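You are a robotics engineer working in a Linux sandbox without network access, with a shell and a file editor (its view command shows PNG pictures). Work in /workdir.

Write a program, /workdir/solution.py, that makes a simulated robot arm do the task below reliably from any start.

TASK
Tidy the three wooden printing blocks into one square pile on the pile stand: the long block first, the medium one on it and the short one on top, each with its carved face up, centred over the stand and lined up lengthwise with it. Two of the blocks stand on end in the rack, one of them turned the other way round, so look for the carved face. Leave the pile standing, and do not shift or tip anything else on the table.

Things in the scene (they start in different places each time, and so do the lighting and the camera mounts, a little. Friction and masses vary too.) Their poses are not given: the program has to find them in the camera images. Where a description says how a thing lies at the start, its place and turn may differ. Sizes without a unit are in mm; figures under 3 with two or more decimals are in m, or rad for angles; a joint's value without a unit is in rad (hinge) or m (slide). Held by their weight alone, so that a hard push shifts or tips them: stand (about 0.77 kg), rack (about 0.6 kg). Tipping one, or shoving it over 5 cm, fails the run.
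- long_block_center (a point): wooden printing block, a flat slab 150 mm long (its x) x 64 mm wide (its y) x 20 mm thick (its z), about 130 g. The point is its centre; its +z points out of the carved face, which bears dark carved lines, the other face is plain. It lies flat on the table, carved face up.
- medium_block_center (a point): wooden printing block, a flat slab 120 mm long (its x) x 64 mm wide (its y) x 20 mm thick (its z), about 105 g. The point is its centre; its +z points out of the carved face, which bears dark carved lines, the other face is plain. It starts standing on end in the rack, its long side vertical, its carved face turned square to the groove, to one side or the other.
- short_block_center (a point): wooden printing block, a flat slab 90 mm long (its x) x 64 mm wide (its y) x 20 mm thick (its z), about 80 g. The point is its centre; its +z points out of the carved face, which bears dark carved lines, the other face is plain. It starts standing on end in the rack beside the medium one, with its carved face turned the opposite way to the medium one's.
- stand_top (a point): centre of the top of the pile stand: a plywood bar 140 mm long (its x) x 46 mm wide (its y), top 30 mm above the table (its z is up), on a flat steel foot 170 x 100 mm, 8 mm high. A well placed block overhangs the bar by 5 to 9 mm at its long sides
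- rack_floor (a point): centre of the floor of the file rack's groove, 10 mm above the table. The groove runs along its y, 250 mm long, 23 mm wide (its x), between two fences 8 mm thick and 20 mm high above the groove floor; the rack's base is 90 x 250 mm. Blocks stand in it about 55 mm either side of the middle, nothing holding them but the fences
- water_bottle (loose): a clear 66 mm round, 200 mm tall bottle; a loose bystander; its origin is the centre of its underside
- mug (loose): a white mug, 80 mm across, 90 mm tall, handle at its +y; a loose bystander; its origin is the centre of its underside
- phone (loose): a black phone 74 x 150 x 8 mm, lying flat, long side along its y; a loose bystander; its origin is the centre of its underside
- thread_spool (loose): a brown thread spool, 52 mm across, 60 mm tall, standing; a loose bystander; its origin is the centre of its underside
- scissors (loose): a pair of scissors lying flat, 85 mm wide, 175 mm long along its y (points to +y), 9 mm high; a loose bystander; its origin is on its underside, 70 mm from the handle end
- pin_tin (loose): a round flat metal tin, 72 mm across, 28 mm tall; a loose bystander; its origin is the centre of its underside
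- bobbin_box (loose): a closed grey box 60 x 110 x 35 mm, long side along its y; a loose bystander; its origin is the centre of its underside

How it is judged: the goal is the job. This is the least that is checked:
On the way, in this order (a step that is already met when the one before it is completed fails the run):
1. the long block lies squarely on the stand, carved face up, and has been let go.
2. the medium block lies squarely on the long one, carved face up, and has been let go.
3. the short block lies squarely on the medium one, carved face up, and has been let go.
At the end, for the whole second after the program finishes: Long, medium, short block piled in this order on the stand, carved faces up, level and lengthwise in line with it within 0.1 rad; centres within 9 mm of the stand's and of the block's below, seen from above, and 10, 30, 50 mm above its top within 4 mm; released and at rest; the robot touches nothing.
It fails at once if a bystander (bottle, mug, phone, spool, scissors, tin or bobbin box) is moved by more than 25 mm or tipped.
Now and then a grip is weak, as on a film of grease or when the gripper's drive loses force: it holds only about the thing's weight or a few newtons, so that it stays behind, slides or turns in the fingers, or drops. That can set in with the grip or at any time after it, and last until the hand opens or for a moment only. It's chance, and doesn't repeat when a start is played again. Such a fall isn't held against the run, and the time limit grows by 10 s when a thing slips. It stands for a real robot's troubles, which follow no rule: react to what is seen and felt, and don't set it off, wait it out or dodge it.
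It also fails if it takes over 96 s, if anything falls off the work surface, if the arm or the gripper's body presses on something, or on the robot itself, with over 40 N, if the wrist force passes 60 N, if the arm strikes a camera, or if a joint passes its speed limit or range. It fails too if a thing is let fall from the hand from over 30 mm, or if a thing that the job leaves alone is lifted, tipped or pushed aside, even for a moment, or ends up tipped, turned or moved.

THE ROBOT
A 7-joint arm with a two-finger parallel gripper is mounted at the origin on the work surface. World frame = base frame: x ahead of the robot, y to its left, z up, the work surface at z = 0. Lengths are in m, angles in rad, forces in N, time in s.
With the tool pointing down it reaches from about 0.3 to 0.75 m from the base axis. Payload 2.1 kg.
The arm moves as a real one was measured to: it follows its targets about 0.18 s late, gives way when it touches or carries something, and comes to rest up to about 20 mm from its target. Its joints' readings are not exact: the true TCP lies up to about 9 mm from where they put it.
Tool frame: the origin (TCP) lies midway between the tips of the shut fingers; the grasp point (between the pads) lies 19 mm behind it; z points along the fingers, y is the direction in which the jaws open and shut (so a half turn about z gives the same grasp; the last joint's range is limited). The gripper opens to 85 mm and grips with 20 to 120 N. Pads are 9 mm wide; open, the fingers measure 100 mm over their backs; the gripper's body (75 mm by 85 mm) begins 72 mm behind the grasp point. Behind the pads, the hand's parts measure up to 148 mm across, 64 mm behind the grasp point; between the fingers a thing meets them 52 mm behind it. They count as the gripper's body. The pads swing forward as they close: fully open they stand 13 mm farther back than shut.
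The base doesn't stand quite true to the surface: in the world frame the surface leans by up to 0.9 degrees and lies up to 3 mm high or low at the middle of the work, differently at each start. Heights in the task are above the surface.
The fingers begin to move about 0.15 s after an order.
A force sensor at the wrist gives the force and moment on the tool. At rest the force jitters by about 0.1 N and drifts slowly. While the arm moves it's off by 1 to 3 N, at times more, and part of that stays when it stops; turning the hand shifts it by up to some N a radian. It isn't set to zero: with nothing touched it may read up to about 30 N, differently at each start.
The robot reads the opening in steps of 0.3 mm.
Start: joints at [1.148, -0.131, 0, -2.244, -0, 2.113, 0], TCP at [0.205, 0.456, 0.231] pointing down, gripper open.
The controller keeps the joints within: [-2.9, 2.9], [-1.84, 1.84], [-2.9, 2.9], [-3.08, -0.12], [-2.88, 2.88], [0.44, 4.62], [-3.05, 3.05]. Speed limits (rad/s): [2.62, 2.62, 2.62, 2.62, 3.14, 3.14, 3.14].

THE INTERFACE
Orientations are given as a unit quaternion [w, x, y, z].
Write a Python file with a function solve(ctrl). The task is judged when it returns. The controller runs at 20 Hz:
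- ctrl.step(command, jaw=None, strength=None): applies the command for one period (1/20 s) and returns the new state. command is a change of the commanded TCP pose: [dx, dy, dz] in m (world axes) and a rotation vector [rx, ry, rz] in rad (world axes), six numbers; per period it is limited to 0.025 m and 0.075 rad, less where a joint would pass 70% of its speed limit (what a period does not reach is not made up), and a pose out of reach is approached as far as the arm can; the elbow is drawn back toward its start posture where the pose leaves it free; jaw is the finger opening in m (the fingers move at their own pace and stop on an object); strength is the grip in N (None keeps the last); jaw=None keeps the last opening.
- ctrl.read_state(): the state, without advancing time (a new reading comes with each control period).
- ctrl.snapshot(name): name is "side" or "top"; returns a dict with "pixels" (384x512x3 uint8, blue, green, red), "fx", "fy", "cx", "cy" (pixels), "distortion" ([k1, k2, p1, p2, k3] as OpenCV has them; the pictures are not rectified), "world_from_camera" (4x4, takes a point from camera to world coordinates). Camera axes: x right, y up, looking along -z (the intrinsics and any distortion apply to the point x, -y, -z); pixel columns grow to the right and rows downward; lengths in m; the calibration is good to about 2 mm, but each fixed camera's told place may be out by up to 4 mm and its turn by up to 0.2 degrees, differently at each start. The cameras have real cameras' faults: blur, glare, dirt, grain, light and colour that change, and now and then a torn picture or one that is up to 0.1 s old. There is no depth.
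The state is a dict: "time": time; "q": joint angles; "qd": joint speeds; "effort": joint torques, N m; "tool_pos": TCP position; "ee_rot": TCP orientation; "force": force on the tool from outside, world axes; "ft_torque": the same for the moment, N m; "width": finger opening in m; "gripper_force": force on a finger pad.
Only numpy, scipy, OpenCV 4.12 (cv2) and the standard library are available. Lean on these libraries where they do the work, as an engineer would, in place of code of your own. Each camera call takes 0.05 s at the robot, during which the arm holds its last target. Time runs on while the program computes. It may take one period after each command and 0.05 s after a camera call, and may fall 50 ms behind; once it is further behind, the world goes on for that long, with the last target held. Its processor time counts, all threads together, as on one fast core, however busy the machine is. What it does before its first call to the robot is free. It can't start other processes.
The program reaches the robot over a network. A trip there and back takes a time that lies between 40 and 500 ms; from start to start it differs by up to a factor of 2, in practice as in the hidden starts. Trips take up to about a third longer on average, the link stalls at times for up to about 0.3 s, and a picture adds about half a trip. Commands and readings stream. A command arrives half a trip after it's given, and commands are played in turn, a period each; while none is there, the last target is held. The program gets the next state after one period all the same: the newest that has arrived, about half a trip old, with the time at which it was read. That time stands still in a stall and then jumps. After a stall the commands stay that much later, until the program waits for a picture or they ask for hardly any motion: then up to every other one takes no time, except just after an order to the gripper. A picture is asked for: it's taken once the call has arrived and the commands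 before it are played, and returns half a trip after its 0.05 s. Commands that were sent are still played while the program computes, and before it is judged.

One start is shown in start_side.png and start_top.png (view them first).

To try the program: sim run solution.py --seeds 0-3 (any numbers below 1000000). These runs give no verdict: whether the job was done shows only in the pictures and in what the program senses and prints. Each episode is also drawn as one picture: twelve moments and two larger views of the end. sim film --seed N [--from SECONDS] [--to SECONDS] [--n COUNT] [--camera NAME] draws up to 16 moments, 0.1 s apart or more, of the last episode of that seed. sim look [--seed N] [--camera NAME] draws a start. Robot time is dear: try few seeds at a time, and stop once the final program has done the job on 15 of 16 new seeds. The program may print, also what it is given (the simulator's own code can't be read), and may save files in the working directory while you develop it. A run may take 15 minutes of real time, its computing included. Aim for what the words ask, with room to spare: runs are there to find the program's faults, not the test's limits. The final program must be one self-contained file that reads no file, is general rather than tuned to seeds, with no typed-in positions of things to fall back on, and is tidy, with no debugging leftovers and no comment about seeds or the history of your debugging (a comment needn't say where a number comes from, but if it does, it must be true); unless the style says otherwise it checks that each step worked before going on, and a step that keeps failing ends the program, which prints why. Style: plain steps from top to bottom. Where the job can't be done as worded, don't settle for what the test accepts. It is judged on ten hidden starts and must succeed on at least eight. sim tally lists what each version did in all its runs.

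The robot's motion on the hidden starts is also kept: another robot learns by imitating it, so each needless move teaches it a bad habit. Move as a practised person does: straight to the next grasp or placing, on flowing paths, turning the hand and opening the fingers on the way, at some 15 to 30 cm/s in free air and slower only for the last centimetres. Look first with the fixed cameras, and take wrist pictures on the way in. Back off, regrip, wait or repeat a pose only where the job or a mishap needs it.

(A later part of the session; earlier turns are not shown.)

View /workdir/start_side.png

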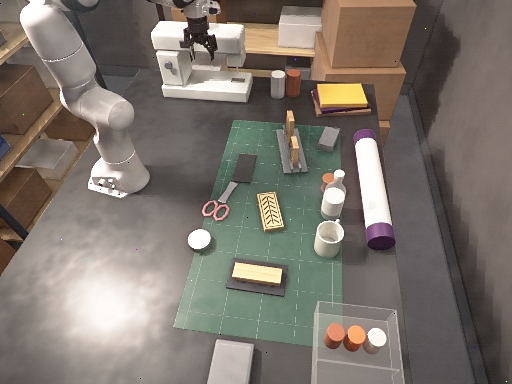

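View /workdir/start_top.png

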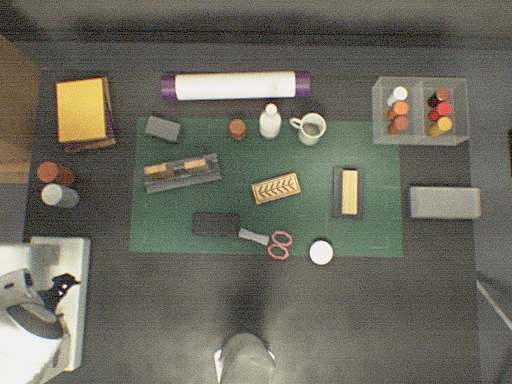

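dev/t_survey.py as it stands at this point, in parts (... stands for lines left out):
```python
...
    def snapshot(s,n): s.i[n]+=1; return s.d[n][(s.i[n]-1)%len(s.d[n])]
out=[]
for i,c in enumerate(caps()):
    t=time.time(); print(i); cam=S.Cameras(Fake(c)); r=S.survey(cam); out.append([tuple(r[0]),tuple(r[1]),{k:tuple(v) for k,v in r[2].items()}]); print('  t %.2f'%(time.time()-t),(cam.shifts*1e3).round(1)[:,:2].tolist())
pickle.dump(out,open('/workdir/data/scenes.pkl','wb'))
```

```bash
cd /workdir; python3 - <<'E'
s=open('solution.py').read()
a=s[:s.index('# ---------------------------------------------------------------- the arm')]
a=a.replace('''    leaves = {"long": 6, "medium": 4, "short": 3}[name]
    for middle in np.linspace(25 - length / 2, length / 2 - 25, leaves):
''','''    leaves = (round(length) - 30) // 20
    for middle in 20 * (np.arange(leaves) - (leaves - 1) / 2):
''')
old=a[a.index('def survey'):]
a=a.replace(old,'''class Scene:
    """Where the stand, the rack and the blocks are, from a first look."""

    def __init__(self, cameras):
        self.views = views = cameras.look(3)
        low = edge_maps(views, 0.009)
        self.blocks = {}

        outlines = [(low, *STAND[0][0][:2]), (edge_maps(views, STAND_TOP), *STAND[1][0][:2])]
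        score, guess = search_outlines(outlines, 1)[0]
        if score < 0.3:
            raise Mishap("the stand is not to be seen")
        stands = [fit_level(view, guess, STAND) for view in views]
        self.stand = mean_pose(*stands)
        # From here on the two cameras agree at the stand, where it matters most.
        cameras.align(views, np.array([self.stand.p - s.p for s in stands]))

        fits = []
        for _, guess in search_outlines([(edge_maps(views, THICK), LENGTH["long"], WIDTH)], 5):
            fits.append([match_carving(view, "long", moved(guess, UP * THICK / 2), 0.008) for view in views])
        best = max(fits, key=lambda fit: fit[0][0] + fit[1][0])
        poses = [pose for score, pose in best if score > MATCH]
        note("  long", [round(float(b[0]), 2) for b in best], np.round((poses[-1].p - poses[0].p) * 1e3, 1))
        if not poses:
            raise Mishap("the long block is not to be seen")
        self.blocks["long"] = mean_pose(poses[0], poses[-1])
        self.spare = self.blocks["long"].p * [1, 1, 0]  # free table, once the long block has left it

        fits = []
        for outline, guess in search_outlines([(low, *RACK[0][0][:2])], 3):
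            racks = [fit_level(view, guess, RACK[:1]) for view in views]
            for side in (-RACK_SLOT, RACK_SLOT):
                play = np.arange(-12, 13) * MM
                medium = find_slot(views, racks, "medium", side + play, [in_rack("short", -side)])
                short = find_slot(views, racks, "short", play - side, [in_rack("medium", side)])
                fits.append(((medium[0] + short[0] + outline) / 3, racks, {"medium": medium[1], "short": short[1]}))
        score, racks, slots = max(fits, key=lambda fit: fit[0])
        note("  rack", np.round(sorted(f[0] for f in fits)[-3:], 2), np.round((racks[1].p - racks[0].p) * 1e3, 1))
        if score < 0.3:
            raise Mishap("the blocks in the rack are not to be seen")
        evidence = medium_facing(views, racks, slots)
        if abs(evidence) < 0.25:
            evidence += 2 * medium_facing(cameras.look(5), racks, slots)
        note("  evidence", round(evidence * np.sign(racks[0].R[:, 1] @ racks[0].p), 2))
        for name, facing in (("medium", 1), ("short", -1)):
            self.blocks[name] = standing_pose(mean_pose(*racks), name, slots[name], np.copysign(1, evidence) * facing)

    def target(self, name):
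        """The block's place in the pile."""
        return moved(self.stand, UP * (STAND_TOP + (NAMES.index(name) + 0.5) * THICK))

    def squarely(self, name, block):
        """Whether the block lies in its place, well within what is asked."""
        layer, target = NAMES.index(name), self.target(name)
        below = self.blocks[NAMES[layer - 1]] if layer else self.stand
        apart = max(np.linalg.norm((block.p - other.p)[:2]) for other in (self.stand, below))
        return (apart < 0.0065 and abs(block.p[2] - target.p[2]) < 0.006 and block.R[2, 2] > np.cos(0.12)
                and abs(block.R[:, 0] @ target.R[:, 1]) < 0.07)


# ---------------------------------------------------------------- looking for a block that got away

def shifted(pose, x):
    """The pose moved by x[:3] and turned by x[3:], along and about its own axes."""
    return compose(pose, Pose(np.array(x[:3]), turn(x[3:])))


def outline_scorer(views, name, pose, balls, before=(None, None)):
    """A function that rates poses near this one by the block's edges, less those seen before."""
    seen = []
    for view, old in zip(views, before):
        pieces = visible_edges(view, pose, slab(name))
        clear = view.clear(pieces @ pose.R.T + pose.p, balls).all(1)
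        if clear.mean() > 0.3:
            seen.append((view, old, pieces[clear], clear.mean()))
    total = max(sum(share for *_, share in seen), 1.0)
    return lambda p: sum(share * (edge_score(view, p, pieces) - (edge_score(old, p, pieces) / 2 if old else 0))
                         for view, old, pieces, share in seen) / total


def fit_outline(views, name, guesses, axes, balls, before=(None, None)):
    """The best (score, pose) near the guesses, each a list of poses that are turned alike."""
    ranked = []
    for group in guesses:
        rate = outline_scorer(views, name, group[0], balls, before)
        ranked.append((*max(((rate(pose), pose) for pose in group), key=lambda r: r[0]), rate))
    fits, steps = [], np.diag([0.003] * 3 + [0.05] * 3)[axes]
    for _, pose, rate in sorted(ranked, key=lambda r: -r[0])[:3]:
        score, x = climb(lambda x: rate(shifted(pose, x @ steps)), np.ones(len(axes)))
        fits.append((score, shifted(pose, x @ steps)))
    return max(fits, key=lambda fit: fit[0])


def find_in_place(views, name, last, balls):
    """The block, if it is still about where it was last known to be."""
    if last.R[2, 2] > 0.98:
        sightings = sight_block(views, name, last, 0.03, balls, np.radians([-12, -6, 0, 6, 12]))
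        if sightings and all(abs(turn_vector(pose.R @ sightings[0][1].R.T)[2]) < 0.05 for _, pose in sightings):
            block = Pose(triangulate(sightings, last, (0.03, 0.03, 0.002)), sightings[0][1].R)
            if abs(block.p[2] - last.p[2]) < 0.005:
                return block
    elif is_standing(last):
        guesses = [[shifted(last, (0, y, z, 0, 0, 0)) for y in np.arange(-8, 9) * 0.003 for z in (-0.003, 0, 0.003)]]
        score, block = fit_outline(views, name, guesses, [1, 2, 3], balls)
        note("  in place", round(score, 2))
        if score > 0.33:
            return block
    return None


def find_anywhere(views, scene, name, balls):
    """The block, lying, leaning or standing wherever there are new edges of its shape."""
    length, fits = LENGTH[name], []

    def new_edges(n, z):
        return np.maximum(edge_maps(views[:n], z) - edge_maps(scene.views[:n], z) / 2, 0)

    for _, guess in search_outlines([(new_edges(1, 0.03), length - 0.003, WIDTH)], 4):
        face = moved(guess, UP * 0.03)
        ray = (views[0].eye - face.p) / (views[0].eye - face.p)[2]
        guesses = []
        for pitch in np.radians(np.arange(-40, 41, 8)):
            for roll in np.radians([-30, -15, 0, 15, 30]):
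                R = face.R @ turn([0, pitch, 0]) @ turn([roll, 0, 0])
                lowest = np.abs(R[2]) @ slab(name)[0][0] / 2 + R[2, 2] * THICK / 2 - 0.004
                heights = np.arange(lowest, lowest + (0.085 if pitch == roll == 0 else 0.03), 0.004)
                guesses.append([Pose(face.p + ray * (z - 0.03) - R[:, 2] * THICK / 2, R) for z in heights])
        fits.append(fit_outline(views, name, guesses, list(range(6)), balls, scene.views))
    for _, guess in search_outlines([(new_edges(2, length), WIDTH, THICK)], 2):
        block = compose(moved(guess, UP * length / 2), Pose(np.zeros(3), ON_END))
        fits.append(fit_outline(views, name, [[block]], [0, 1, 2, 3], balls, scene.views))

    def inside_another(block):
        return any((np.abs((block.p - other.p) @ other.R) < np.array(slab(n)[0][0]) / 2).all()
                   for n, other in scene.blocks.items() if n != name)

    note("  anywhere", [(round(s, 2), np.round(b.p, 3).tolist(), np.round(b.R[2], 2).tolist()) for s, b in fits])
    score, block = max(fits, key=lambda fit: -1 if inside_another(fit[1]) else fit[0])
    if score < 0.25:
        return None
    if is_standing(block):
        carved_side = block.R[:, 2] @ scene.blocks[name].R[:, 2] > 0
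    else:
        carved_side = bool(sight_block(views, name, block, 0.008, balls))
    return block if carved_side else turned_over(block)


''')
a=a.replace('''def sight_block(views, name, block, reach, balls=None):''','''def sight_block(views, name, block, reach, balls, angles=(0.0,)):''').replace("match_carving(view, name, block, reach, balls))","match_carving(view, name, block, reach, balls, angles))")
a=a.replace("[(round(s, 2), np.round((p.p - block.p) @ block.R * 1e3, 1)[:2].tolist(), round(np.degrees(turn_vector(block.R.T @ p.R)[2]), 1))","[(round(float(s), 2), np.round((p.p - block.p) @ block.R * 1e3, 1)[:2].tolist(), round(float(np.degrees(turn_vector(block.R.T @ p.R)[2])), 1))")
a=a.replace('''    axes = np.array([[0, facing, 0], [0, 0, facing], [1, 0, 0]], float)
    return compose(rack, Pose(np.array(in_rack(name, slot)[1]), axes))''','''    return compose(rack, Pose(np.array(in_rack(name, slot)[1]), ON_END * [1, facing, facing]))''')
a=a.replace('''WIDTH, THICK = 0.064, 0.020
''','''NAMES = list(LENGTH)
WIDTH, THICK = 0.064, 0.020
ON_END = np.array([[0.0, 1, 0], [0, 0, 1], [1, 0, 0]])  # a block's length along z, its carved face toward y
''')
a=a.replace('''    NAMES = ("top", "side")

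''','').replace("for name in self.NAMES]",'for name in ("top", "side")]')
a=a.replace('''    return [((LENGTH[name], WIDTH, THICK), (0, 0, 0))]
''','''    return [((LENGTH[name], WIDTH, THICK), (0, 0, 0))]


def half_height(name, block):
    return np.abs(block.R[2]) @ slab(name)[0][0] / 2


def is_standing(block):
    return abs(block.R[2, 0]) > 0.8


def turned_over(block):
    return Pose(block.p, block.R * [1, -1, -1])
''')
a=a.replace('''        note("  faces", side, {k: round(float(v), 1) for k, v in roughness.items()}, np.round(pixels))
''','')
b=s[s.index('# ---------------------------------------------------------------- the arm'):s.index('class Arm')]
old=b[b.index('JOINT_SPEED'):b.index('def chain')]
b=b.replace(old,'''JOINT_SPEED = 0.43 * np.array([2.62] * 4 + [3.14] * 3)
SPEED, TURN_SPEED, SIDE_ACCELERATION, RAMP_TIME = 0.28, 1.1, 0.9, 0.5
# How the arm follows its targets, fitted to logged motion.
JOINT_STIFFNESS = np.diag([39.0, 34, 59, 14.5, 40, 25, 10])
TOOL_STIFFNESS = np.diag([157.0] * 3 + [8.0] * 3)
JOINT_DAMPING = np.diag([5.7, 6.8, 7.6, 3.2, 3.1, 3.2, 0.9])
TOOL_DAMPING = np.diag([10.0] * 3 + [0.86] * 3)
JOINT_INERTIA = np.diag([0.23] * 4 + [0.06] * 3)
MASSES = (4.1, 1.6, 1.6)  # at the elbow, the wrist and the hand
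FRICTION = np.array([0.47, 0.59, 0.33, 0.70, 0.86, 0.65, 0.35])
SAG = np.array([0.26, 1.0, 0.26, -0.29, 0, 0.07, 0])
ELBOW_PULL = np.array([0, 0.037, 0.037, 0.037, 0.008, 0.038, 0.006])


''')
old=b[b.index('def follow'):b.index('def to_polar')]
b=b.replace(old,'''def inertia(q):
    frames = chain(q)
    axes, origins = frames[:, :3, 2], frames[:, :3, 3]
    M = JOINT_INERTIA
    for mass, point, joints in zip(MASSES, (origins[3], origins[4], origins[6] + 0.15 * axes[6]), (3, 4, 7)):
        J = np.cross(axes, point - origins).T * (np.arange(7) < joints)
        M = M + mass * J.T @ J
    return M


def follow(q, target, drift=0.0, damping=1e-3):
    """The joints that the controller picks for a nearby target, and the Jacobian there."""
    pose, J = kinematics(q)
    free = np.linalg.svd(J)[2][-1]
    q = q + free * (free @ (ELBOW_PULL * (START - q) + drift))
    for _ in range(2):
        pose, J = kinematics(q)
        q = q + J.T @ np.linalg.solve(J @ J.T + damping * np.eye(6), gap(target, pose))
    return q, J


def displaced(pose, step):
    return Pose(pose.p + step[:3], turn(step[3:]) @ pose.R)


''')
c='''class Arm:
    """Leads the TCP along smooth paths, making up for the arm's lag, friction and sag."""

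    def __init__(self, ctrl):
        self.ctrl = ctrl
        self.state = ctrl.read_state()
        self.goal = self.sent = kinematics(START)[0]
        self.offset = np.zeros(3)
        self.rub = np.zeros(7)    # which way each joint's friction acts, from -1 to 1
        self.trim = np.zeros(6)   # the remaining error, learnt on the way
        self.load = 0.0           # the weight in the hand
        self.goals = deque([self.goal] * 9, 9)
        self.joints = deque([START] * 4, 4)
        self.forces = deque([self.state["force"]] * 12, 12)
        self.places = deque([self.state["tool_pos"]] * 3, 3)

    def reading(self):
        return Pose(np.array(self.state["tool_pos"]),
                    Rotation.from_quat(self.state["ee_rot"], scalar_first=True).as_matrix())

    def pose(self):
        return moved(self.reading(), self.offset)

    def aim(self):
        return moved(self.goal, self.offset)

    def holds(self):
        return abs(self.state["width"] - (WIDTH - 0.002)) < 0.006

    def balls(self):
        """Balls that cover the hand and the arm, to tell what they hide from a camera."""
        tool, joints = self.pose(), chain(self.state["q"])[:, :3, 3] + self.offset
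        y = self.state["width"] / 2 + 0.004
        hand = [(0, s * y, -back, 0.010) for s in (-1, 1) for back in np.arange(0.01, 0.07, 0.01)]
        hand += [(0, s * 0.042, -back, 0.028) for s in (-1, 1) for back in (0.085, 0.11)]
        hand += [(0, 0, -back, 0.052) for back in (0.125, 0.16, 0.2, 0.25)]
        balls = [(*(tool.p + tool.R @ ball[:3]), ball[3]) for ball in hand]
        for a, b in zip(joints[1:], joints[2:]):
            balls += [(*p, 0.075) for p in np.linspace(a, b, 6)]
        return np.array(balls)

    def step(self, goal, steer=True, **gripper):
        """One period toward a goal in the robot's own frame."""
        self.goal = goal
        self.goals.append(goal)
        older, q = self.joints[-2], self.joints[-1]
        newer, J = follow(q, goal, 0.05 * (self.state["q"] - self.joints[0]))
        self.joints.append(newer)
        speed, acceleration = (newer - older) / (2 * PERIOD), (newer - 2 * q + older) / PERIOD ** 2
        self.rub = np.clip(self.rub + np.clip((newer - q) / 0.002, -0.7, 0.7), -1, 1)
        torque = (inertia(q) @ acceleration + (JOINT_DAMPING + J.T @ TOOL_DAMPING @ J) @ speed
                  + FRICTION * self.rub - SAG + J[2] * self.load)
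        lead = np.linalg.solve(JOINT_STIFFNESS + J.T @ TOOL_STIFFNESS @ J, torque)
        self.lead = J @ lead
        change = gap(displaced(kinematics(q + lead)[0], self.trim), self.sent)
        change /= max(1, np.linalg.norm(change[:3]) / 0.024, np.linalg.norm(change[3:]) / 0.073)
        self.sent = displaced(self.sent, change)
        before, self.state = self.state, self.ctrl.step(change, **gripper)
        if self.state["time"] <= before["time"]:
            return
        self.forces.append(self.state["force"])
        self.places.append(self.state["tool_pos"])
        if steer:
            # The arm runs some periods late, so only its distance from the recent path is an error.
            tool, scale = self.reading(), np.array([1, 1, 1, 0.2, 0.2, 0.2])
            gaps = np.array([gap(g, tool) for g in list(self.goals)[:-2]])
            pace = np.linalg.norm((gaps[-1] - gaps[0]) * scale) / (6 * PERIOD)
            gaps = np.concatenate([np.linspace(a, b, 12) for a, b in zip(gaps, gaps[1:])])
            error, slack = gaps[np.linalg.norm(gaps * scale, axis=1).argmin()], 0.0005 / scale
            self.trim += GAIN / (1 + (pace / 0.12) ** 2) * (error - np.clip(error, -slack, slack))

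    def push(self):
        """The force that has come onto the hand in the last half second."""
        return self.forces[-1] - np.median(list(self.forces)[:6], axis=0)

    def wait(self, periods, steer=True, **gripper):
        for _ in range(periods):
            self.step(self.goal, steer, **gripper)
            gripper = {}

    def settle(self, tolerance):
        """Wait until the hand is still and near its goal."""
        for _ in range(40):
            self.wait(1)
            miss = np.linalg.norm(self.goal.p - self.reading().p)
            if miss < tolerance and np.linalg.norm(self.places[-1] - self.places[0]) < 0.0012:
                return
        if miss > tolerance + 0.005:
            raise Mishap("the arm did not reach its target")

    def stop_here(self):
        """Take the place where the hand was stopped as its goal."""
        self.goal = Pose(self.reading().p, self.goal.R)
        self.goals.extend([self.goal] * 9)
        self.joints.extend([follow(self.joints[-1], self.goal, damping=1e-5)[0]] * 4)
        self.rub *= 0.5

    def brake(self):
        pace = gap(self.goals[-1], self.goals[-2])
        for share in 1 - smoothstep(np.arange(1, 8) / 7):
            self.step(displaced(self.goal, share * pace))

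    def plan(self, poses, leave=(0, 0.1), arrive=(0, 0.08)):
        """Goals, one a period, along a curve; leave and arrive are (distance, speed) of its slow ends."""
        path = curve([self.goal] + [moved(pose, -self.offset) for pose in poses])
        poses = [from_polar(c) for c in path]
        joints = [self.joints[-1]]
        for pose in poses:
            joints.append(follow(joints[-1], pose)[0])
        joints = np.array(joints[1:])
        if (np.abs(gap(poses[-1], kinematics(joints[-1])[0])).max() > 0.005
                or (joints < LOWEST + 0.02).any() or (joints > HIGHEST - 0.02).any()):
            raise Mishap("the path is out of the arm's reach")
        steps = np.array([gap(b, a) for a, b in zip(poses, poses[1:])])
        length = np.linalg.norm(steps[:, :3], axis=1) + 1e-6
        done = np.cumsum(length) - length / 2
        bend = np.linalg.norm(np.gradient(steps[:, :3] / length[:, None], axis=0), axis=1) / length
        speed = np.clip(np.sqrt(SIDE_ACCELERATION / (bend + 1e-6)), 0.12, SPEED)
        for (zone, slow), distance in ((leave, done), (arrive, length.sum() - done)):
            speed = np.minimum(speed, np.sqrt(slow ** 2 + 1.2 * np.maximum(distance - zone, 0)))
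        joint_time = maximum_filter1d((np.abs(np.diff(joints, axis=0)) / JOINT_SPEED).max(1), 3)
        times = np.max([length / speed, np.linalg.norm(steps[:, 3:], axis=1) / TURN_SPEED, joint_time], 0)
        clock = np.r_[0, np.cumsum(times)]
        ticks = np.r_[np.arange(0, clock[-1], PERIOD), clock[-1]]
        path = np.array([np.interp(ticks, clock, c) for c in path.T]).T
        # A moving average over the ramp time eases the start, the end and every change of pace.
        window = np.hanning(round(RAMP_TIME / PERIOD) + 2)[1:-1]
        path = np.pad(path, ((len(window) - 2, len(window) - 1), (0, 0)), "edge")
        return [from_polar(c) for c in np.array([np.convolve(c, window / window.sum(), "valid") for c in path.T]).T]

    def move(self, poses, leave=(0, 0.1), arrive=(0, 0.08), feel=False, **gripper):
        """Move along a curve. With feel, stop at a touch from below near its end: True if so."""
        goals = self.plan(poses, leave, arrive)
        for goal in goals + [goals[-1]] * 4 * feel:
            self.step(goal, **gripper)
            gripper = {}
            if self.load and not self.holds():
                self.brake()
                raise Mishap("the block slipped out of the fingers")
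            near = np.linalg.norm(self.reading().p - goals[-1].p) < arrive[0] + 0.012
            if feel and near and self.push()[2] > 2.8:
                self.stop_here()
                return True
            if np.linalg.norm(self.push()) > 12:
                self.stop_here()
                self.wait(8, steer=False)
                raise Mishap("the hand bumped into something")
        return False

    def look(self, cameras, count=1):
        """Pictures with the hand at rest, and the balls that cover the robot in them."""
        views = cameras.look(count)
        self.state = self.ctrl.read_state()
        return views, self.balls()


GAIN = 0.1


# ---------------------------------------------------------------- grips and routes

CRUISE_RADIUS = 0.53    # the hand travels inside this, away from the tall things at the back
HOVER = 0.040           # the height over its place at which a held block is measured


def jaws_tangent(tool):
    """Whether the hand is the way round that keeps the last joint near the middle of its range."""
    return tool.R[:, 1] @ np.cross(UP, tool.p) < 0


def grip_on(name, block, target, shift=(0, 0)):
    """The hand's pose on a block, for laying it face up on the target or, if it lies face down,
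    for standing it on end there. In a quarter turn of the block the hand leans inward at one
    place and outward at the other, and the two leans add up to that turn."""
    along, normal = block.R[:, 0], block.R[:, 2]
    (in_here, out_here), (in_there, out_there) = lean_limits(block.p), lean_limits(target.p)
    inward = min(max(LEAN_IN, np.pi / 2 - out_there), in_here)
    if is_standing(block):
        along = along * np.sign(along[2])
        if normal @ outward(block.p) > 0:
            lean = np.pi / 2 - inward
        else:
            lean = max(min(LEAN_IN, in_there), np.pi / 2 - out_here)
    elif normal[2] < 0:
        along, normal, lean = along * np.sign(along @ outward(block.p)), -normal, inward
    else:
        lean = 0.0
    inset = min(LENGTH[name] / 2 + 0.004 * np.sin(lean), (THROAT - 0.012 * np.cos(lean)) / (np.sin(lean) + 1e-6))
    z, y = -normal * np.cos(lean) - along * np.sin(lean), np.cross(normal, along)
    tips = (block.p + along * (LENGTH[name] * (0.5 + shift[0]) - inset) + y * shift[1]
            + normal * (TIP_CLEAR + 0.0045 * np.sin(lean) - THICK / 2))
    tool = Pose(tips + z * TIP_BACK, np.c_[np.cross(y, z), y, z])
    return tool if jaws_tangent(tool) else Pose(tool.p, tool.R * [-1, -1, 1])


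def hand_for(block, held):
    """The hand's pose that puts the held block there, or there turned half round."""
    tool = compose(block, inverse(held))
    return tool if jaws_tangent(tool) else compose(Pose(block.p, turn(UP * np.pi) @ block.R), inverse(held))


def seat_for(name, target, held):
    """The hand's pose that sets the held block down as the target, and the block's slope then.

    Where the hand cannot lean far enough, the block is set down one edge first."""
    tool = hand_for(target, held)
    lean = np.arctan2(-tool.R[:, 2] @ np.cross(tool.R[:, 1], UP), -tool.R[2, 2])
    most_in, most_out = lean_limits(tool.p)
    slope = np.clip(lean, -min(most_in, MOST_LEAN_IN), most_out) - lean
    sloped = Pose(target.p, turn(tool.R[:, 1] * slope) @ target.R)
    sloped = moved(sloped, UP * (half_height(name, sloped) - half_height(name, target)))
    return hand_for(sloped, held), abs(slope)


def route(start, end, rise, drop, height):
    """Poses that lead straight up by rise, across at the height, and straight down by drop."""
    if np.linalg.norm((end.p - start.p)[:2]) < 0.04 and np.linalg.norm(gap(end, start)[3:]) < 0.4:
        if start.p[2] > end.p[2] + drop or not drop:
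            return [Pose(np.r_[end.p[:2], max(start.p[2], end.p[2])], end.R), end]
    a, b = to_polar(start), to_polar(end)
    poses = [moved(start, UP * rise * k) for k in (0.7, 1.3) if rise]
    for share, turned in ((0.2, 0.27), (0.5, 0.55), (0.8, 0.85)):
        p = start.p + (end.p - start.p) * share
        angles = (a + (b - a) * turned)[3:]
        # A hand that leans far outward needs room for the wrist; any other keeps to the near side.
        far, radius = smoothstep((angles[0] - 0.4) / 0.6), np.hypot(p[0], p[1])
        kept = np.clip(radius, 0.38 + 0.17 * far, CRUISE_RADIUS + 0.06 * far)
        radius += (kept - radius) * (1.0 if share == 0.5 or kept > radius else 0.6)
        z = max(height, (a[2] + rise) * (1 - share) + (b[2] + drop) * share)
        poses.append(from_polar([heading(p), radius, z, *angles]))
    return poses + [moved(end, UP * drop * k) for k in (1.3, 0.7) if drop] + [end]


def tallest_between(scene, start, end, leaving=None):
    """The height of the tallest block at a bearing between two places, or of the stand."""
    low, high = sorted([heading(start.p), heading(end.p)])
    return max([STAND_TOP] + [block.p[2] + half_height(name, block) for name, block in scene.blocks.items()
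                              if name != leaving and low - 0.1 < heading(block.p) < high + 0.1])


# ---------------------------------------------------------------- the steps

class FingerLanded(Mishap):
    """A finger came down on something."""


def pick(arm, scene, name, shift):
    """Go to the block and grip it. Returns its pose in the hand."""
    block, start = scene.blocks[name], arm.aim()
    face_down = block.R[2, 2] < -0.6
    grip = grip_on(name, block, Pose(scene.spare + UP * 0.05, block.R) if face_down else scene.target(name), shift)
    top = block.p[2] + half_height(name, block)
    rise = 0.025 if start.p[2] < 0.1 else 0.0
    height = max(tallest_between(scene, start, grip) + 0.035, 0.11)
    if top < THICK + 0.005:
        # On the table, let the open fingertips find its height.
        touch = Pose(grip.p * [1, 1, 0] + UP * grip.R[2, 2] * 2 * TIP_BACK, grip.R)
        way = route(start, moved(touch, -UP * 0.014), rise, 0.06, height)
        if not arm.move(way, (rise, 0.12), (0.028, 0.04), feel=True, jaw=OPEN):
            raise Mishap("the fingers did not find the table")
        early = arm.pose().p[2] - touch.p[2]
        note("  table touch", round(early * 1e3, 1), gap(arm.pose(), touch).round(4))
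        if early > 0.014:
            raise FingerLanded("a finger came down on something")
        arm.offset[2] -= early
        # The pads swing forward as they close, so the hand rises meanwhile.
        closing = arm.plan([moved(arm.aim(), UP * (grip.p[2] - touch.p[2]))])[1:-1]
    else:
        way = route(start, grip, rise, top - grip.p[2] + 0.02, height)
        if arm.move(way, (rise, 0.12), (0.015, 0.06), feel=not is_standing(block), jaw=OPEN):
            if arm.pose().p[2] > grip.p[2] + 0.004:
                raise FingerLanded("a finger came down on something")
        arm.settle(0.004)
        closing = [arm.goal] * 4
    for i, goal in enumerate(closing):
        arm.step(goal, steer=False, **({} if i else {"jaw": 0.0, "strength": GRIP_FORCE}))
    for _ in range(24):
        if arm.state["gripper_force"] > 0.7 * GRIP_FORCE:
            break
        arm.wait(1, steer=False)
    note("  grip", round(arm.state["width"] * 1e3, 1), round(arm.state["gripper_force"]), gap(arm.pose(), grip).round(4))
    if not arm.holds():
        raise Mishap("the fingers did not close on the block")
    if arm.state["gripper_force"] < 0.2 * GRIP_FORCE:
        raise Mishap("the grip is too weak to lift with")
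    arm.load = BLOCK_WEIGHT * LENGTH[name]
    held = compose(inverse(arm.pose()), block)
    # The pads centre the block and square it to themselves.
    side = np.sign(held.R[1, 1])
    return Pose(held.p * [1, 0, 1], turn([0, np.arctan2(held.R[0, 2], held.R[2, 2]), 0]) * [side, side, 1])


def carry(arm, scene, name, held, end):
    """Bring the held block up, round and over to where the hand is to be."""
    start = arm.aim()
    block = compose(start, held)
    hang = start.p[2] - block.p[2] + half_height(name, block)
    height = max(tallest_between(scene, start, end, name) + hang + 0.025, 0.115)
    rise = 0.035 if is_standing(block) else 0.015
    arm.move(route(start, end, rise, 0, height), (rise * 0.7, 0.1))


def measure_held(arm, cameras, name, held, lateral_doubt):
    """The block's pose in the hand as the cameras see it, and whether its carved face was seen."""
    arm.settle(0.012)
    for count in (1, 2):
        views, balls = arm.look(cameras, count)
        if not arm.holds():
            raise Mishap("the block slipped out of the fingers")
        tool = arm.pose()
        block = compose(tool, held)
        sightings = sight_block(views, name, block, 0.022, balls)
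        if sightings and all(abs(turn_vector(block.R.T @ pose.R)[2]) < 0.06 for _, pose in sightings):
            break
    else:
        # It has slid or turned between the pads, or shows its plain face.
        pads = tool.p - tool.R[:, 2] * (TIP_BACK + 0.008)
        guesses = []
        for angle in np.radians(np.arange(-90, 91, 5)):
            R = turn(tool.R[:, 1] * angle)
            swung = Pose(pads + R @ (block.p - pads), R @ block.R)
            guesses.append([shifted(swung, (x, 0, z, 0, 0, 0))
                            for x in np.arange(-9, 10) * 0.004 for z in (-0.008, -0.004, 0, 0.004)])
        score, block = fit_outline(views, name, guesses, [0, 2, 4], balls)
        note("  in hand", round(score, 2), gap(block, compose(tool, held)).round(3))
        held = compose(inverse(tool), block)
        sightings = sight_block(views, name, block, 0.01, balls)
        if not sightings:
            return held, False
    # Across the jaws the block is centred, so a miss that way is the arm's own.
    doubt = (0.01, lateral_doubt, 0.0025 if abs(held.R[2, 2]) > 0.98 else 0.005)
    miss = (triangulate(sightings, block, doubt) - block.p) @ block.R
    note("  hover miss", np.round(miss * 1e3, 1))
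    arm.offset += block.R[:, 1] * miss[1]
    return moved(held, held.R @ (miss * [1, 0, 1])), True


def set_down(arm, seat, reach):
    """Lower the held block until it touches, within reach of the seat's height, and let go."""
    above = arm.aim().p[2] - seat.p[2]
    way = [moved(seat, UP * above * 0.65), moved(seat, UP * above * 0.25), moved(seat, -UP * reach)]
    if not arm.move(way, arrive=(1.7 * reach, 0.035), feel=True):
        raise Mishap("the block did not come to rest on anything")
    note("  seat", gap(arm.pose(), seat).round(4))
    arm.load = 0.0
    arm.wait(4, steer=False, jaw=OPEN)


def put_aside(arm, scene, name, held):
    """Set the held block down on the free spot, on end or flat, to be gripped anew."""
    along = -held.R[2, 0]  # positive if the block's x points toward the hand
    yaw = heading(scene.spare)
    poses = [level(*scene.spare[:2], THICK / 2, yaw),
             compose(level(*scene.spare[:2], LENGTH[name] / 2, yaw + np.pi / 2), Pose(np.zeros(3), ON_END))]
    if held.R[2, 2] > 0:
        poses[0] = turned_over(poses[0])
    if along < 0:
        poses[1] = Pose(poses[1].p, poses[1].R * [-1, -1, 1])
    # On end is the way to turn a block over, and the safe one for a hand that would lean far.
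    seat, _ = seat_for(name, poses[int(abs(along) > 0.3)], held)
    carry(arm, scene, name, held, moved(seat, UP * HOVER))
    set_down(arm, seat, 0.016)
    scene.blocks[name] = compose(seat, held)
    arm.wait(4, steer=False)


def place(arm, cameras, scene, name, held):
    """Carry the held block over the pile, line it up by sight, set it down and check it."""
    layer, target = NAMES.index(name), scene.target(name)
    if layer:
        target = moved(target, (scene.blocks[NAMES[layer - 1]].p - target.p) * [0.4, 0.4, 0])
    for _ in range(2):
        hover = moved(seat_for(name, target, held)[0], UP * HOVER)
        carry(arm, scene, name, held, hover)
        held, carved = measure_held(arm, cameras, name, held, 0.0025 if layer else 0.005)
        seat, slope = seat_for(name, target, held)
        if not carved or slope > 0.15 or np.linalg.norm(gap(seat, hover)[3:]) < 0.15:
            break
    if not carved or slope > 0.15:
        plain = not carved and compose(arm.pose(), held).R[2, 2] > 0.9
        if plain and layer == 1 and is_standing(scene.blocks["medium"]) and is_standing(scene.blocks["short"]):
            scene.blocks["short"] = turned_over(scene.blocks["short"])
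        put_aside(arm, scene, name, turned_over(held) if plain else held)
        raise Mishap("the block showed its plain face" if plain else "the block turned in the fingers")
    set_down(arm, seat, 0.012)
    scene.blocks[name] = target
    check_pile(arm, cameras, scene, name)
    arm.offset += target.R[:, 1] * ((scene.blocks[name].p - compose(arm.pose(), held).p) @ target.R[:, 1]) / 2


def check_pile(arm, cameras, scene, name):
    """Make sure that the block lies squarely on top of the pile with its carved face up."""
    for count in (1, 2):
        target = scene.target(name)
        views, balls = arm.look(cameras, count)
        sightings = sight_block(views, name, target, 0.022, balls)
        if sightings:
            scene.blocks[name] = Pose(triangulate(sightings, target, (0.03, 0.03, 0.0005)), sightings[0][1].R)
            if scene.squarely(name, scene.blocks[name]):
                return
    raise Mishap("the block does not lie squarely on the pile")


def lift_clear(arm, distance):
    """Draw the open hand up, and a little toward the base."""
    here = arm.aim()
    back = outward(here.p) * (-0.3 if here.R[:, 2] @ outward(here.p) < 0.5 else 0.0)
    arm.move([moved(here, UP * distance / 2), moved(here, (UP + back) * distance)], (0.02, 0.1), jaw=OPEN)
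    arm.settle(0.015)


def find_again(arm, cameras, scene, name):
    """After a mishap: free the hand, and see where the block and the pile's top now are."""
    here, block = arm.aim(), scene.blocks[name]
    arm.load = 0.0
    arm.wait(8, steer=False, jaw=OPEN)
    views, balls = arm.look(cameras)
    found = find_in_place(views, name, block, balls)
    if found is None:
        # Stand back where the arm hides nothing of the mat from the top camera.
        aside = from_polar([heading(here.p), 0.33, 0.2, 0, 0, 0])
        arm.move([moved(here, UP * 0.05), moved(here, UP * max(0.07, 0.19 - here.p[2])), aside], (0.02, 0.1))
        arm.settle(0.015)
        views, balls = arm.look(cameras, 2)
        found = find_in_place(views, name, block, balls) or find_anywhere(views, scene, name, balls)
        if found is None:
            raise GiveUp(f"the {name} block is nowhere to be seen in a pose that it can be gripped in")
    scene.blocks[name] = found
    note("  found", found.p.round(3), found.R[2].round(2))


def note(*words):
    print(*words)


def solve(ctrl):
    cv2.setNumThreads(1)
    cameras, arm = Cameras(ctrl), Arm(ctrl)
    scene = Scene(cameras)
    for name in NAMES:
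        shifts = [(0, 0), (0.2, 0.006), (-0.2, -0.006)]
        for _ in range(5):
            note(name, round(arm.state["time"], 1))
            try:
                held = pick(arm, scene, name, shifts[0])
                if scene.blocks[name].R[2, 2] < -0.6:
                    put_aside(arm, scene, name, held)
                    raise Mishap("the block lay face down")
                place(arm, cameras, scene, name, held)
                if name == NAMES[-1]:
                    lift_clear(arm, 0.07)
                    check_pile(arm, cameras, scene, name)
                break
            except Mishap as mishap:
                print(f"{name} block: {mishap}", round(arm.state["time"], 1))
                if isinstance(mishap, FingerLanded):
                    shifts.append(shifts.pop(0))
                find_again(arm, cameras, scene, name)
        else:
            raise GiveUp(f"the {name} block would not go onto the pile")
'''
a=a.replace("OPEN, GRIP_FORCE = 0.085, 70.0","OPEN, GRIP_FORCE = 0.085, 70.0\nBLOCK_WEIGHT = 8.5  # N for each metre of length")
open('solution.py','w').write(a+b+c)
s=open('dev/run.py').read().replace("q=a.q,","q=a.joints[-1],"); open('dev/run.py','w').write(s)
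s=open('dev/t_survey.py').read().replace("r=S.survey(cam)","r=S.Scene(cam); r=(r.stand,r.stand,r.blocks)"); open('dev/t_survey.py','w').write(s)
E
cat > dev/t_motion.py <<'E'
import sys,time,pickle; sys.path.insert(0,'/workdir')
import solution as S, numpy as np, fit
from scipy.spatial.transform import Rotation as Rot
from plot import plot
np.set_printoptions(precision=2,suppress=True,linewidth=200)
VM=np.array([2.62]*4+[3.14]*3); X=np.load('/workdir/data/plant.npy')
class Fake:
    def __init__(s,fr=1,k=1,seed=0):
        s.qc=S.START.copy(); s.q=S.START.copy(); s.v=np.zeros(7); s.hist=[s.qc]*5; s.t=0; s.fr=fr; s.k=k; s.Q=[]; s.sat=0; s.P=[]; s.V=[]
        r=np.random.default_rng(seed); s.x=X*(1+.12*r.standard_normal(len(X))); s.delay=1.9+r.random()
    def read_state(s):
        p=S.kinematics(s.q)[0]
        return dict(time=s.t,q=s.q,tool_pos=p.p,ee_rot=Rot.from_matrix(p.R).as_quat(scalar_first=True),force=np.zeros(3),width=.064,gripper_force=70)
    def step(s,d,**k):
        p=S.kinematics(s.qc)[0]; qn=S.follow(s.qc,S.displaced(p,d),(s.k-1)*S.ELBOW_PULL*(S.START-s.qc),1e-5)[0]
        dq=qn-s.qc; m=np.max(abs(dq)/(VM*.035)); s.sat=max(s.sat,m); s.qc=s.qc+dq/max(1,m); s.hist.append(s.qc)
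        J,K,D,M=fit.mats(s.q,s.x)
        for i in range(4):
            u=len(s.hist)-2+(i+1)/4-s.delay; a=int(u); c=s.hist[a]+(u-a)*(s.hist[a+1]-s.hist[a])
            s.q,s.v=fit.advance(s.q,s.v,c,s.x,K,D,M,.0125,0,s.fr)
        s.t+=.05; s.Q.append(s.q); s.V.append(s.v); s.P.append(S.kinematics(s.q)[0].p); return s.read_state()
class Sc: pass
def run(stand,blocks,fr=1,k=1,seed=0):
    c=Fake(fr,k,seed); arm=S.Arm(c); errs=[]; sls=[]; wob=[]; sc=Sc(); sc.blocks=dict(blocks); G=[]
    st=arm.step
    def step(g,*a,**k): st(g,*a,**k); G.append(g.p)
    arm.step=step
    def settle(tol):
        n=len(c.P); arm.settle(tol); wob.append(len(c.P)-n); errs.append(np.linalg.norm(S.gap(arm.goal,arm.reading())[:3])*1e3)
    for layer,name in enumerate(S.LENGTH):
        b=blocks[name]; tg=S.moved(stand,S.UP*(.04+.02*layer)); g=S.grip_on(name,b,tg); top=b.p[2]+S.half_height(name,b); rise=.025*(layer>0)
        arm.move(S.route(arm.aim(),g,rise,top-g.p[2]+.02 if layer else .06,max(S.tallest_between(sc,arm.aim(),g)+.035,.11)),(rise,.12),(.015,.06)); settle(.004); arm.wait(6)
        held=S.compose(S.inverse(g),b); seat,sl=S.seat_for(name,tg,held); sls.append(round(float(np.degrees(sl))))
        S.carry(arm,sc,name,held,S.moved(seat,S.UP*.04)); settle(.012); arm.wait(6,steer=False)
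        seat=S.moved(seat,np.array([.003,-.003,0])); arm.move([S.moved(seat,S.UP*.026),S.moved(seat,S.UP*.01),seat],arrive=(.01,.035)); errs.append(np.linalg.norm(S.gap(arm.goal,arm.reading())[:2])*1e3); arm.wait(8,steer=False); sc.blocks[name]=tg
    Q=np.array(c.Q); W=np.array([S.chain(q)[4,:3,3] for q in Q]); c.G=np.array(G)
    return 't %.1f sat %.2f v %.2f margin %s q5 %.2f wz %.3f wr %.3f err %s'%(c.t,c.sat,(abs(np.array(c.V))/VM).max(),np.minimum(Q-S.LOWEST,S.HIGHEST-Q).min(0)[3:],abs(Q[:,4]).max(),W[:,2].min(),np.hypot(W[:,0],W[:,1]).min(),np.round(errs,1))+str(sls)+str(wob),c
def one(a):
    i,flip=a; st,rk,bl=pickle.load(open('/workdir/data/scenes.pkl','rb'))[i]
    bl={k:S.Pose(*v) for k,v in bl.items()}
    if flip:
        for n in('medium','short'): bl[n]=S.Pose(bl[n].p,bl[n].R*[1,-1,-1])
    try: s,c=run(S.Pose(*st),bl,[.8,1,1.25][i%3],[.85,1.15][i%2],i)
    except S.Mishap as e: return '%d %s'%(i,e)
    if a==(int(sys.argv[1]),0):
        t=np.arange(len(c.P))*.05; P=np.array(c.P); plot([('p',t,P),('err',t[3:],np.clip((P[3:]-c.G[:-3])*1e3,-15,15)),('speed',t[1:],np.linalg.norm(np.diff(P,axis=0),axis=1)*20),('q',t,c.Q),('qd',t,c.V)])
    return '%2d %s'%(i,s)
if __name__=='__main__':
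    from multiprocessing import Pool
    print('\n'.join(Pool(4).map(one,[(i,f) for f in(0,1) for i in range(16)])))
E
cd dev; export OMP_NUM_THREADS=1; python3 t_motion.py 13
```

View /workdir/pics/z.png

```text
 0 t 25.2 sat 0.72 v 0.43 margin [0.13 2.57 0.11 2.22] q5 0.31 wz 0.112 wr 0.204 err [0.8 1.1 0.3 2.5 1.9 1.3 1.3 2.8 0.8][0, 0, 2][2, 3, 3, 6, 3, 5]
 1 t 25.3 sat 0.85 v 0.45 margin [0.24 2.64 0.14 2.55] q5 0.24 wz 0.111 wr 0.243 err [0.9 1.1 0.5 3.4 2.4 0.7 0.9 1.3 3.1][0, 0, 0][2, 4, 1, 7, 2, 5]
 2 t 26.2 sat 0.88 v 0.43 margin [0.21 2.59 0.12 2.76] q5 0.29 wz 0.119 wr 0.242 err [2.7 2.2 1.3 3.9 0.9 2.  0.6 4.8 2.5][0, 0, 0][3, 4, 5, 9, 3, 9]
 3 t 25.6 sat 4.02 v 0.50 margin [0.29 2.32 0.2  2.75] q5 0.56 wz 0.108 wr 0.262 err [ 2.   1.4  0.5  2.2 11.2  1.9  2.   3.1  2.5][0, 0, 0][2, 3, 2, 8, 2, 5]
 4 t 26.8 sat 1.20 v 0.44 margin [0.26 2.15 0.28 2.22] q5 0.73 wz 0.106 wr 0.249 err [1.1 1.8 0.8 2.  0.6 0.5 1.5 2.1 1. ][0, 0, 0][1, 2, 2, 3, 2, 4]
 5 t 27.0 sat 0.84 v 0.44 margin [0.34 2.51 0.3  2.63] q5 0.37 wz 0.109 wr 0.298 err [1.5 3.3 1.3 2.9 7.9 2.  1.9 5.9 4.6][0, 0, 0][2, 5, 1, 6, 3, 6]
 6 t 26.4 sat 0.81 v 0.47 margin [0.18 2.59 0.13 2.76] q5 0.29 wz 0.106 wr 0.216 err [1.1 1.6 3.1 0.9 8.  1.9 0.3 1.1 5.6][0, 0, 0][2, 3, 19, 3, 1, 3]
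 7 t 27.0 sat 0.72 v 0.43 margin [0.07 1.42 0.1  2.27] q5 1.46 wz 0.111 wr 0.204 err [0.7 1.4 0.5 0.6 3.6 1.3 1.2 3.  1.6][0, 0, 2][1, 2, 1, 4, 1, 4]
 8 t 24.9 sat 0.70 v 0.45 margin [0.12 2.48 0.12 2.8 ] q5 0.40 wz 0.133 wr 0.212 err [0.6 1.3 1.8 1.9 5.2 1.9 1.  5.2 1.5][0, 1, 1][3, 3, 2, 2, 1, 4]
 9 t 25.7 sat 1.67 v 0.44 margin [0.29 2.42 0.29 2.75] q5 0.46 wz 0.106 wr 0.260 err [1.9 1.8 0.5 2.2 4.3 1.1 3.1 4.3 2.3][0, 0, 0][1, 2, 2, 3, 4, 3]
10 t 28.2 sat 0.75 v 0.51 margin [0.23 1.25 0.1  2.2 ] q5 1.63 wz 0.116 wr 0.247 err [1.  0.7 0.2 1.5 3.8 0.6 2.3 1.2 1.3][0, 0, 1][2, 4, 1, 4, 3, 5]
11 t 25.8 sat 0.72 v 0.44 margin [0.08 2.58 0.12 2.91] q5 0.30 wz 0.110 wr 0.193 err [3.1 3.8 1.6 1.5 2.5 1.  3.  2.1 0.3][0, 0, 0][3, 4, 3, 5, 2, 5]
12 t 24.9 sat 0.89 v 0.44 margin [0.24 2.35 0.2  2.51] q5 0.53 wz 0.107 wr 0.260 err [1.5 1.6 1.5 2.3 4.2 0.5 1.1 5.5 3.9][0, 0, 0][1, 2, 2, 2, 1, 2]
13 t 27.4 sat 1.06 v 0.43 margin [0.28 1.51 0.28 2.32] q5 1.37 wz 0.109 wr 0.260 err [1.3 1.9 0.6 2.1 6.3 3.8 1.3 1.7 1.3][0, 0, 0][3, 6, 3, 8, 2, 7]
14 t 27.7 sat 0.74 v 0.47 margin [0.19 1.38 0.11 2.25] q5 1.50 wz 0.108 wr 0.249 err [2.  2.1 0.4 3.5 3.1 1.5 1.9 0.6 2.2][0, 0, 0][3, 4, 2, 4, 3, 3]
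15 t 25.5 sat 0.79 v 0.43 margin [0.23 2.27 0.22 2.72] q5 0.61 wz 0.107 wr 0.257 err [1.6 3.  1.2 3.3 2.7 1.4 1.  1.8 2.5][0, 0, 0][3, 3, 3, 4, 3, 4]
 0 t 25.5 sat 0.70 v 0.44 margin [0.15 2.36 0.17 2.22] q5 0.52 wz 0.132 wr 0.237 err [0.8 1.1 0.3 1.4 2.2 2.3 3.4 2.3 1.6][0, 0, 0][2, 3, 2, 6, 2, 5]
 1 t 25.3 sat 1.40 v 0.44 margin [0.22 2.37 0.18 2.55] q5 0.51 wz 0.123 wr 0.259 err [0.9 1.1 0.5 0.4 4.1 1.4 2.9 4.  0.8][0, 0, 0][2, 4, 2, 4, 2, 6]
 2 t 26.3 sat 0.76 v 0.44 margin [0.25 2.25 0.13 2.78] q5 0.63 wz 0.121 wr 0.250 err [2.7 2.2 1.3 2.8 3.6 2.1 3.8 3.4 1.9][0, 0, 0][3, 4, 2, 5, 5, 4]
 3 t 27.3 sat 7.80 v 0.71 margin [ 0.31 -0.87  0.25 -0.31] q5 3.75 wz 0.120 wr 0.297 err [2.  1.4 0.5 1.6 6.3 4.1 2.3 5.3 1.7][0, 0, 0][2, 3, 2, 3, 1, 40]
 4 t 26.8 sat 1.35 v 0.48 margin [0.31 2.12 0.3  2.22] q5 0.76 wz 0.122 wr 0.299 err [1.1 1.8 0.8 1.3 3.3 1.7 1.4 3.9 0.9][0, 0, 0][1, 2, 1, 4, 2, 3]
 5 t 28.2 sat 3.67 v 0.47 margin [0.33 2.5  0.37 2.63] q5 0.38 wz 0.123 wr 0.300 err [1.5 3.3 1.3 2.  3.  3.7 2.8 4.5 0.7][0, 0, 0][2, 5, 3, 16, 2, 22]
 6 t 25.5 sat 0.84 v 0.45 margin [0.16 2.59 0.14 2.76] q5 0.29 wz 0.123 wr 0.222 err [1.1 1.6 3.1 0.8 0.9 0.9 3.3 7.7 1.5][0, 0, 0][2, 3, 1, 2, 1, 1]
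 7 t 27.2 sat 0.69 v 0.46 margin [0.1  1.45 0.25 2.27] q5 1.43 wz 0.131 wr 0.231 err [0.7 1.4 0.5 1.5 0.7 0.8 0.9 2.6 1.1][0, 0, 0][1, 2, 2, 2, 1, 6]
 8 t 25.0 sat 0.70 v 0.44 margin [0.1  2.59 0.11 2.8 ] q5 0.29 wz 0.145 wr 0.203 err [0.6 1.3 1.8 2.7 5.8 2.6 3.  4.3 1.9][0, 0, 0][3, 3, 1, 4, 2, 4]
 9 t 25.7 sat 1.16 v 0.44 margin [0.31 2.4  0.27 2.75] q5 0.48 wz 0.122 wr 0.297 err [1.9 1.8 0.5 1.9 2.  1.7 2.1 1.1 0.8][0, 0, 0][1, 2, 1, 3, 2, 2]
10 t 28.4 sat 3.25 v 0.70 margin [0.19 1.27 0.18 2.2 ] q5 1.61 wz 0.118 wr 0.258 err [1.  0.7 0.2 1.4 1.3 0.8 1.4 7.6 0.6][0, 0, 0][2, 4, 2, 5, 2, 4]
11 t 25.7 sat 0.70 v 0.44 margin [0.09 2.66 0.13 2.9 ] q5 0.22 wz 0.125 wr 0.196 err [3.1 3.8 1.6 2.4 2.2 1.3 2.9 2.7 0.5][0, 0, 0][3, 4, 3, 5, 3, 4]
12 t 25.0 sat 1.71 v 0.45 margin [0.3  2.4  0.24 2.51] q5 0.48 wz 0.122 wr 0.273 err [1.5 1.6 1.5 1.2 2.6 1.1 1.9 7.1 0.9][0, 0, 0][1, 2, 1, 3, 2, 3]
13 t 27.5 sat 1.24 v 0.48 margin [0.31 1.54 0.36 2.32] q5 1.34 wz 0.123 wr 0.297 err [1.3 1.9 0.6 1.1 3.1 0.6 1.5 5.  1.7][0, 0, 0][3, 6, 5, 8, 3, 5]
14 t 27.5 sat 0.73 v 0.44 margin [0.19 1.42 0.17 2.25] q5 1.46 wz 0.123 wr 0.258 err [2.  2.1 0.4 1.1 1.1 1.  3.5 3.4 1.6][0, 0, 0][3, 4, 2, 3, 2, 4]
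15 t 25.5 sat 1.24 v 0.43 margin [0.29 2.31 0.28 2.72] q5 0.57 wz 0.122 wr 0.266 err [1.6 3.  1.2 0.9 2.2 1.4 2.5 2.8 1.2][0, 0, 0][3, 3, 2, 4, 3, 3]
```

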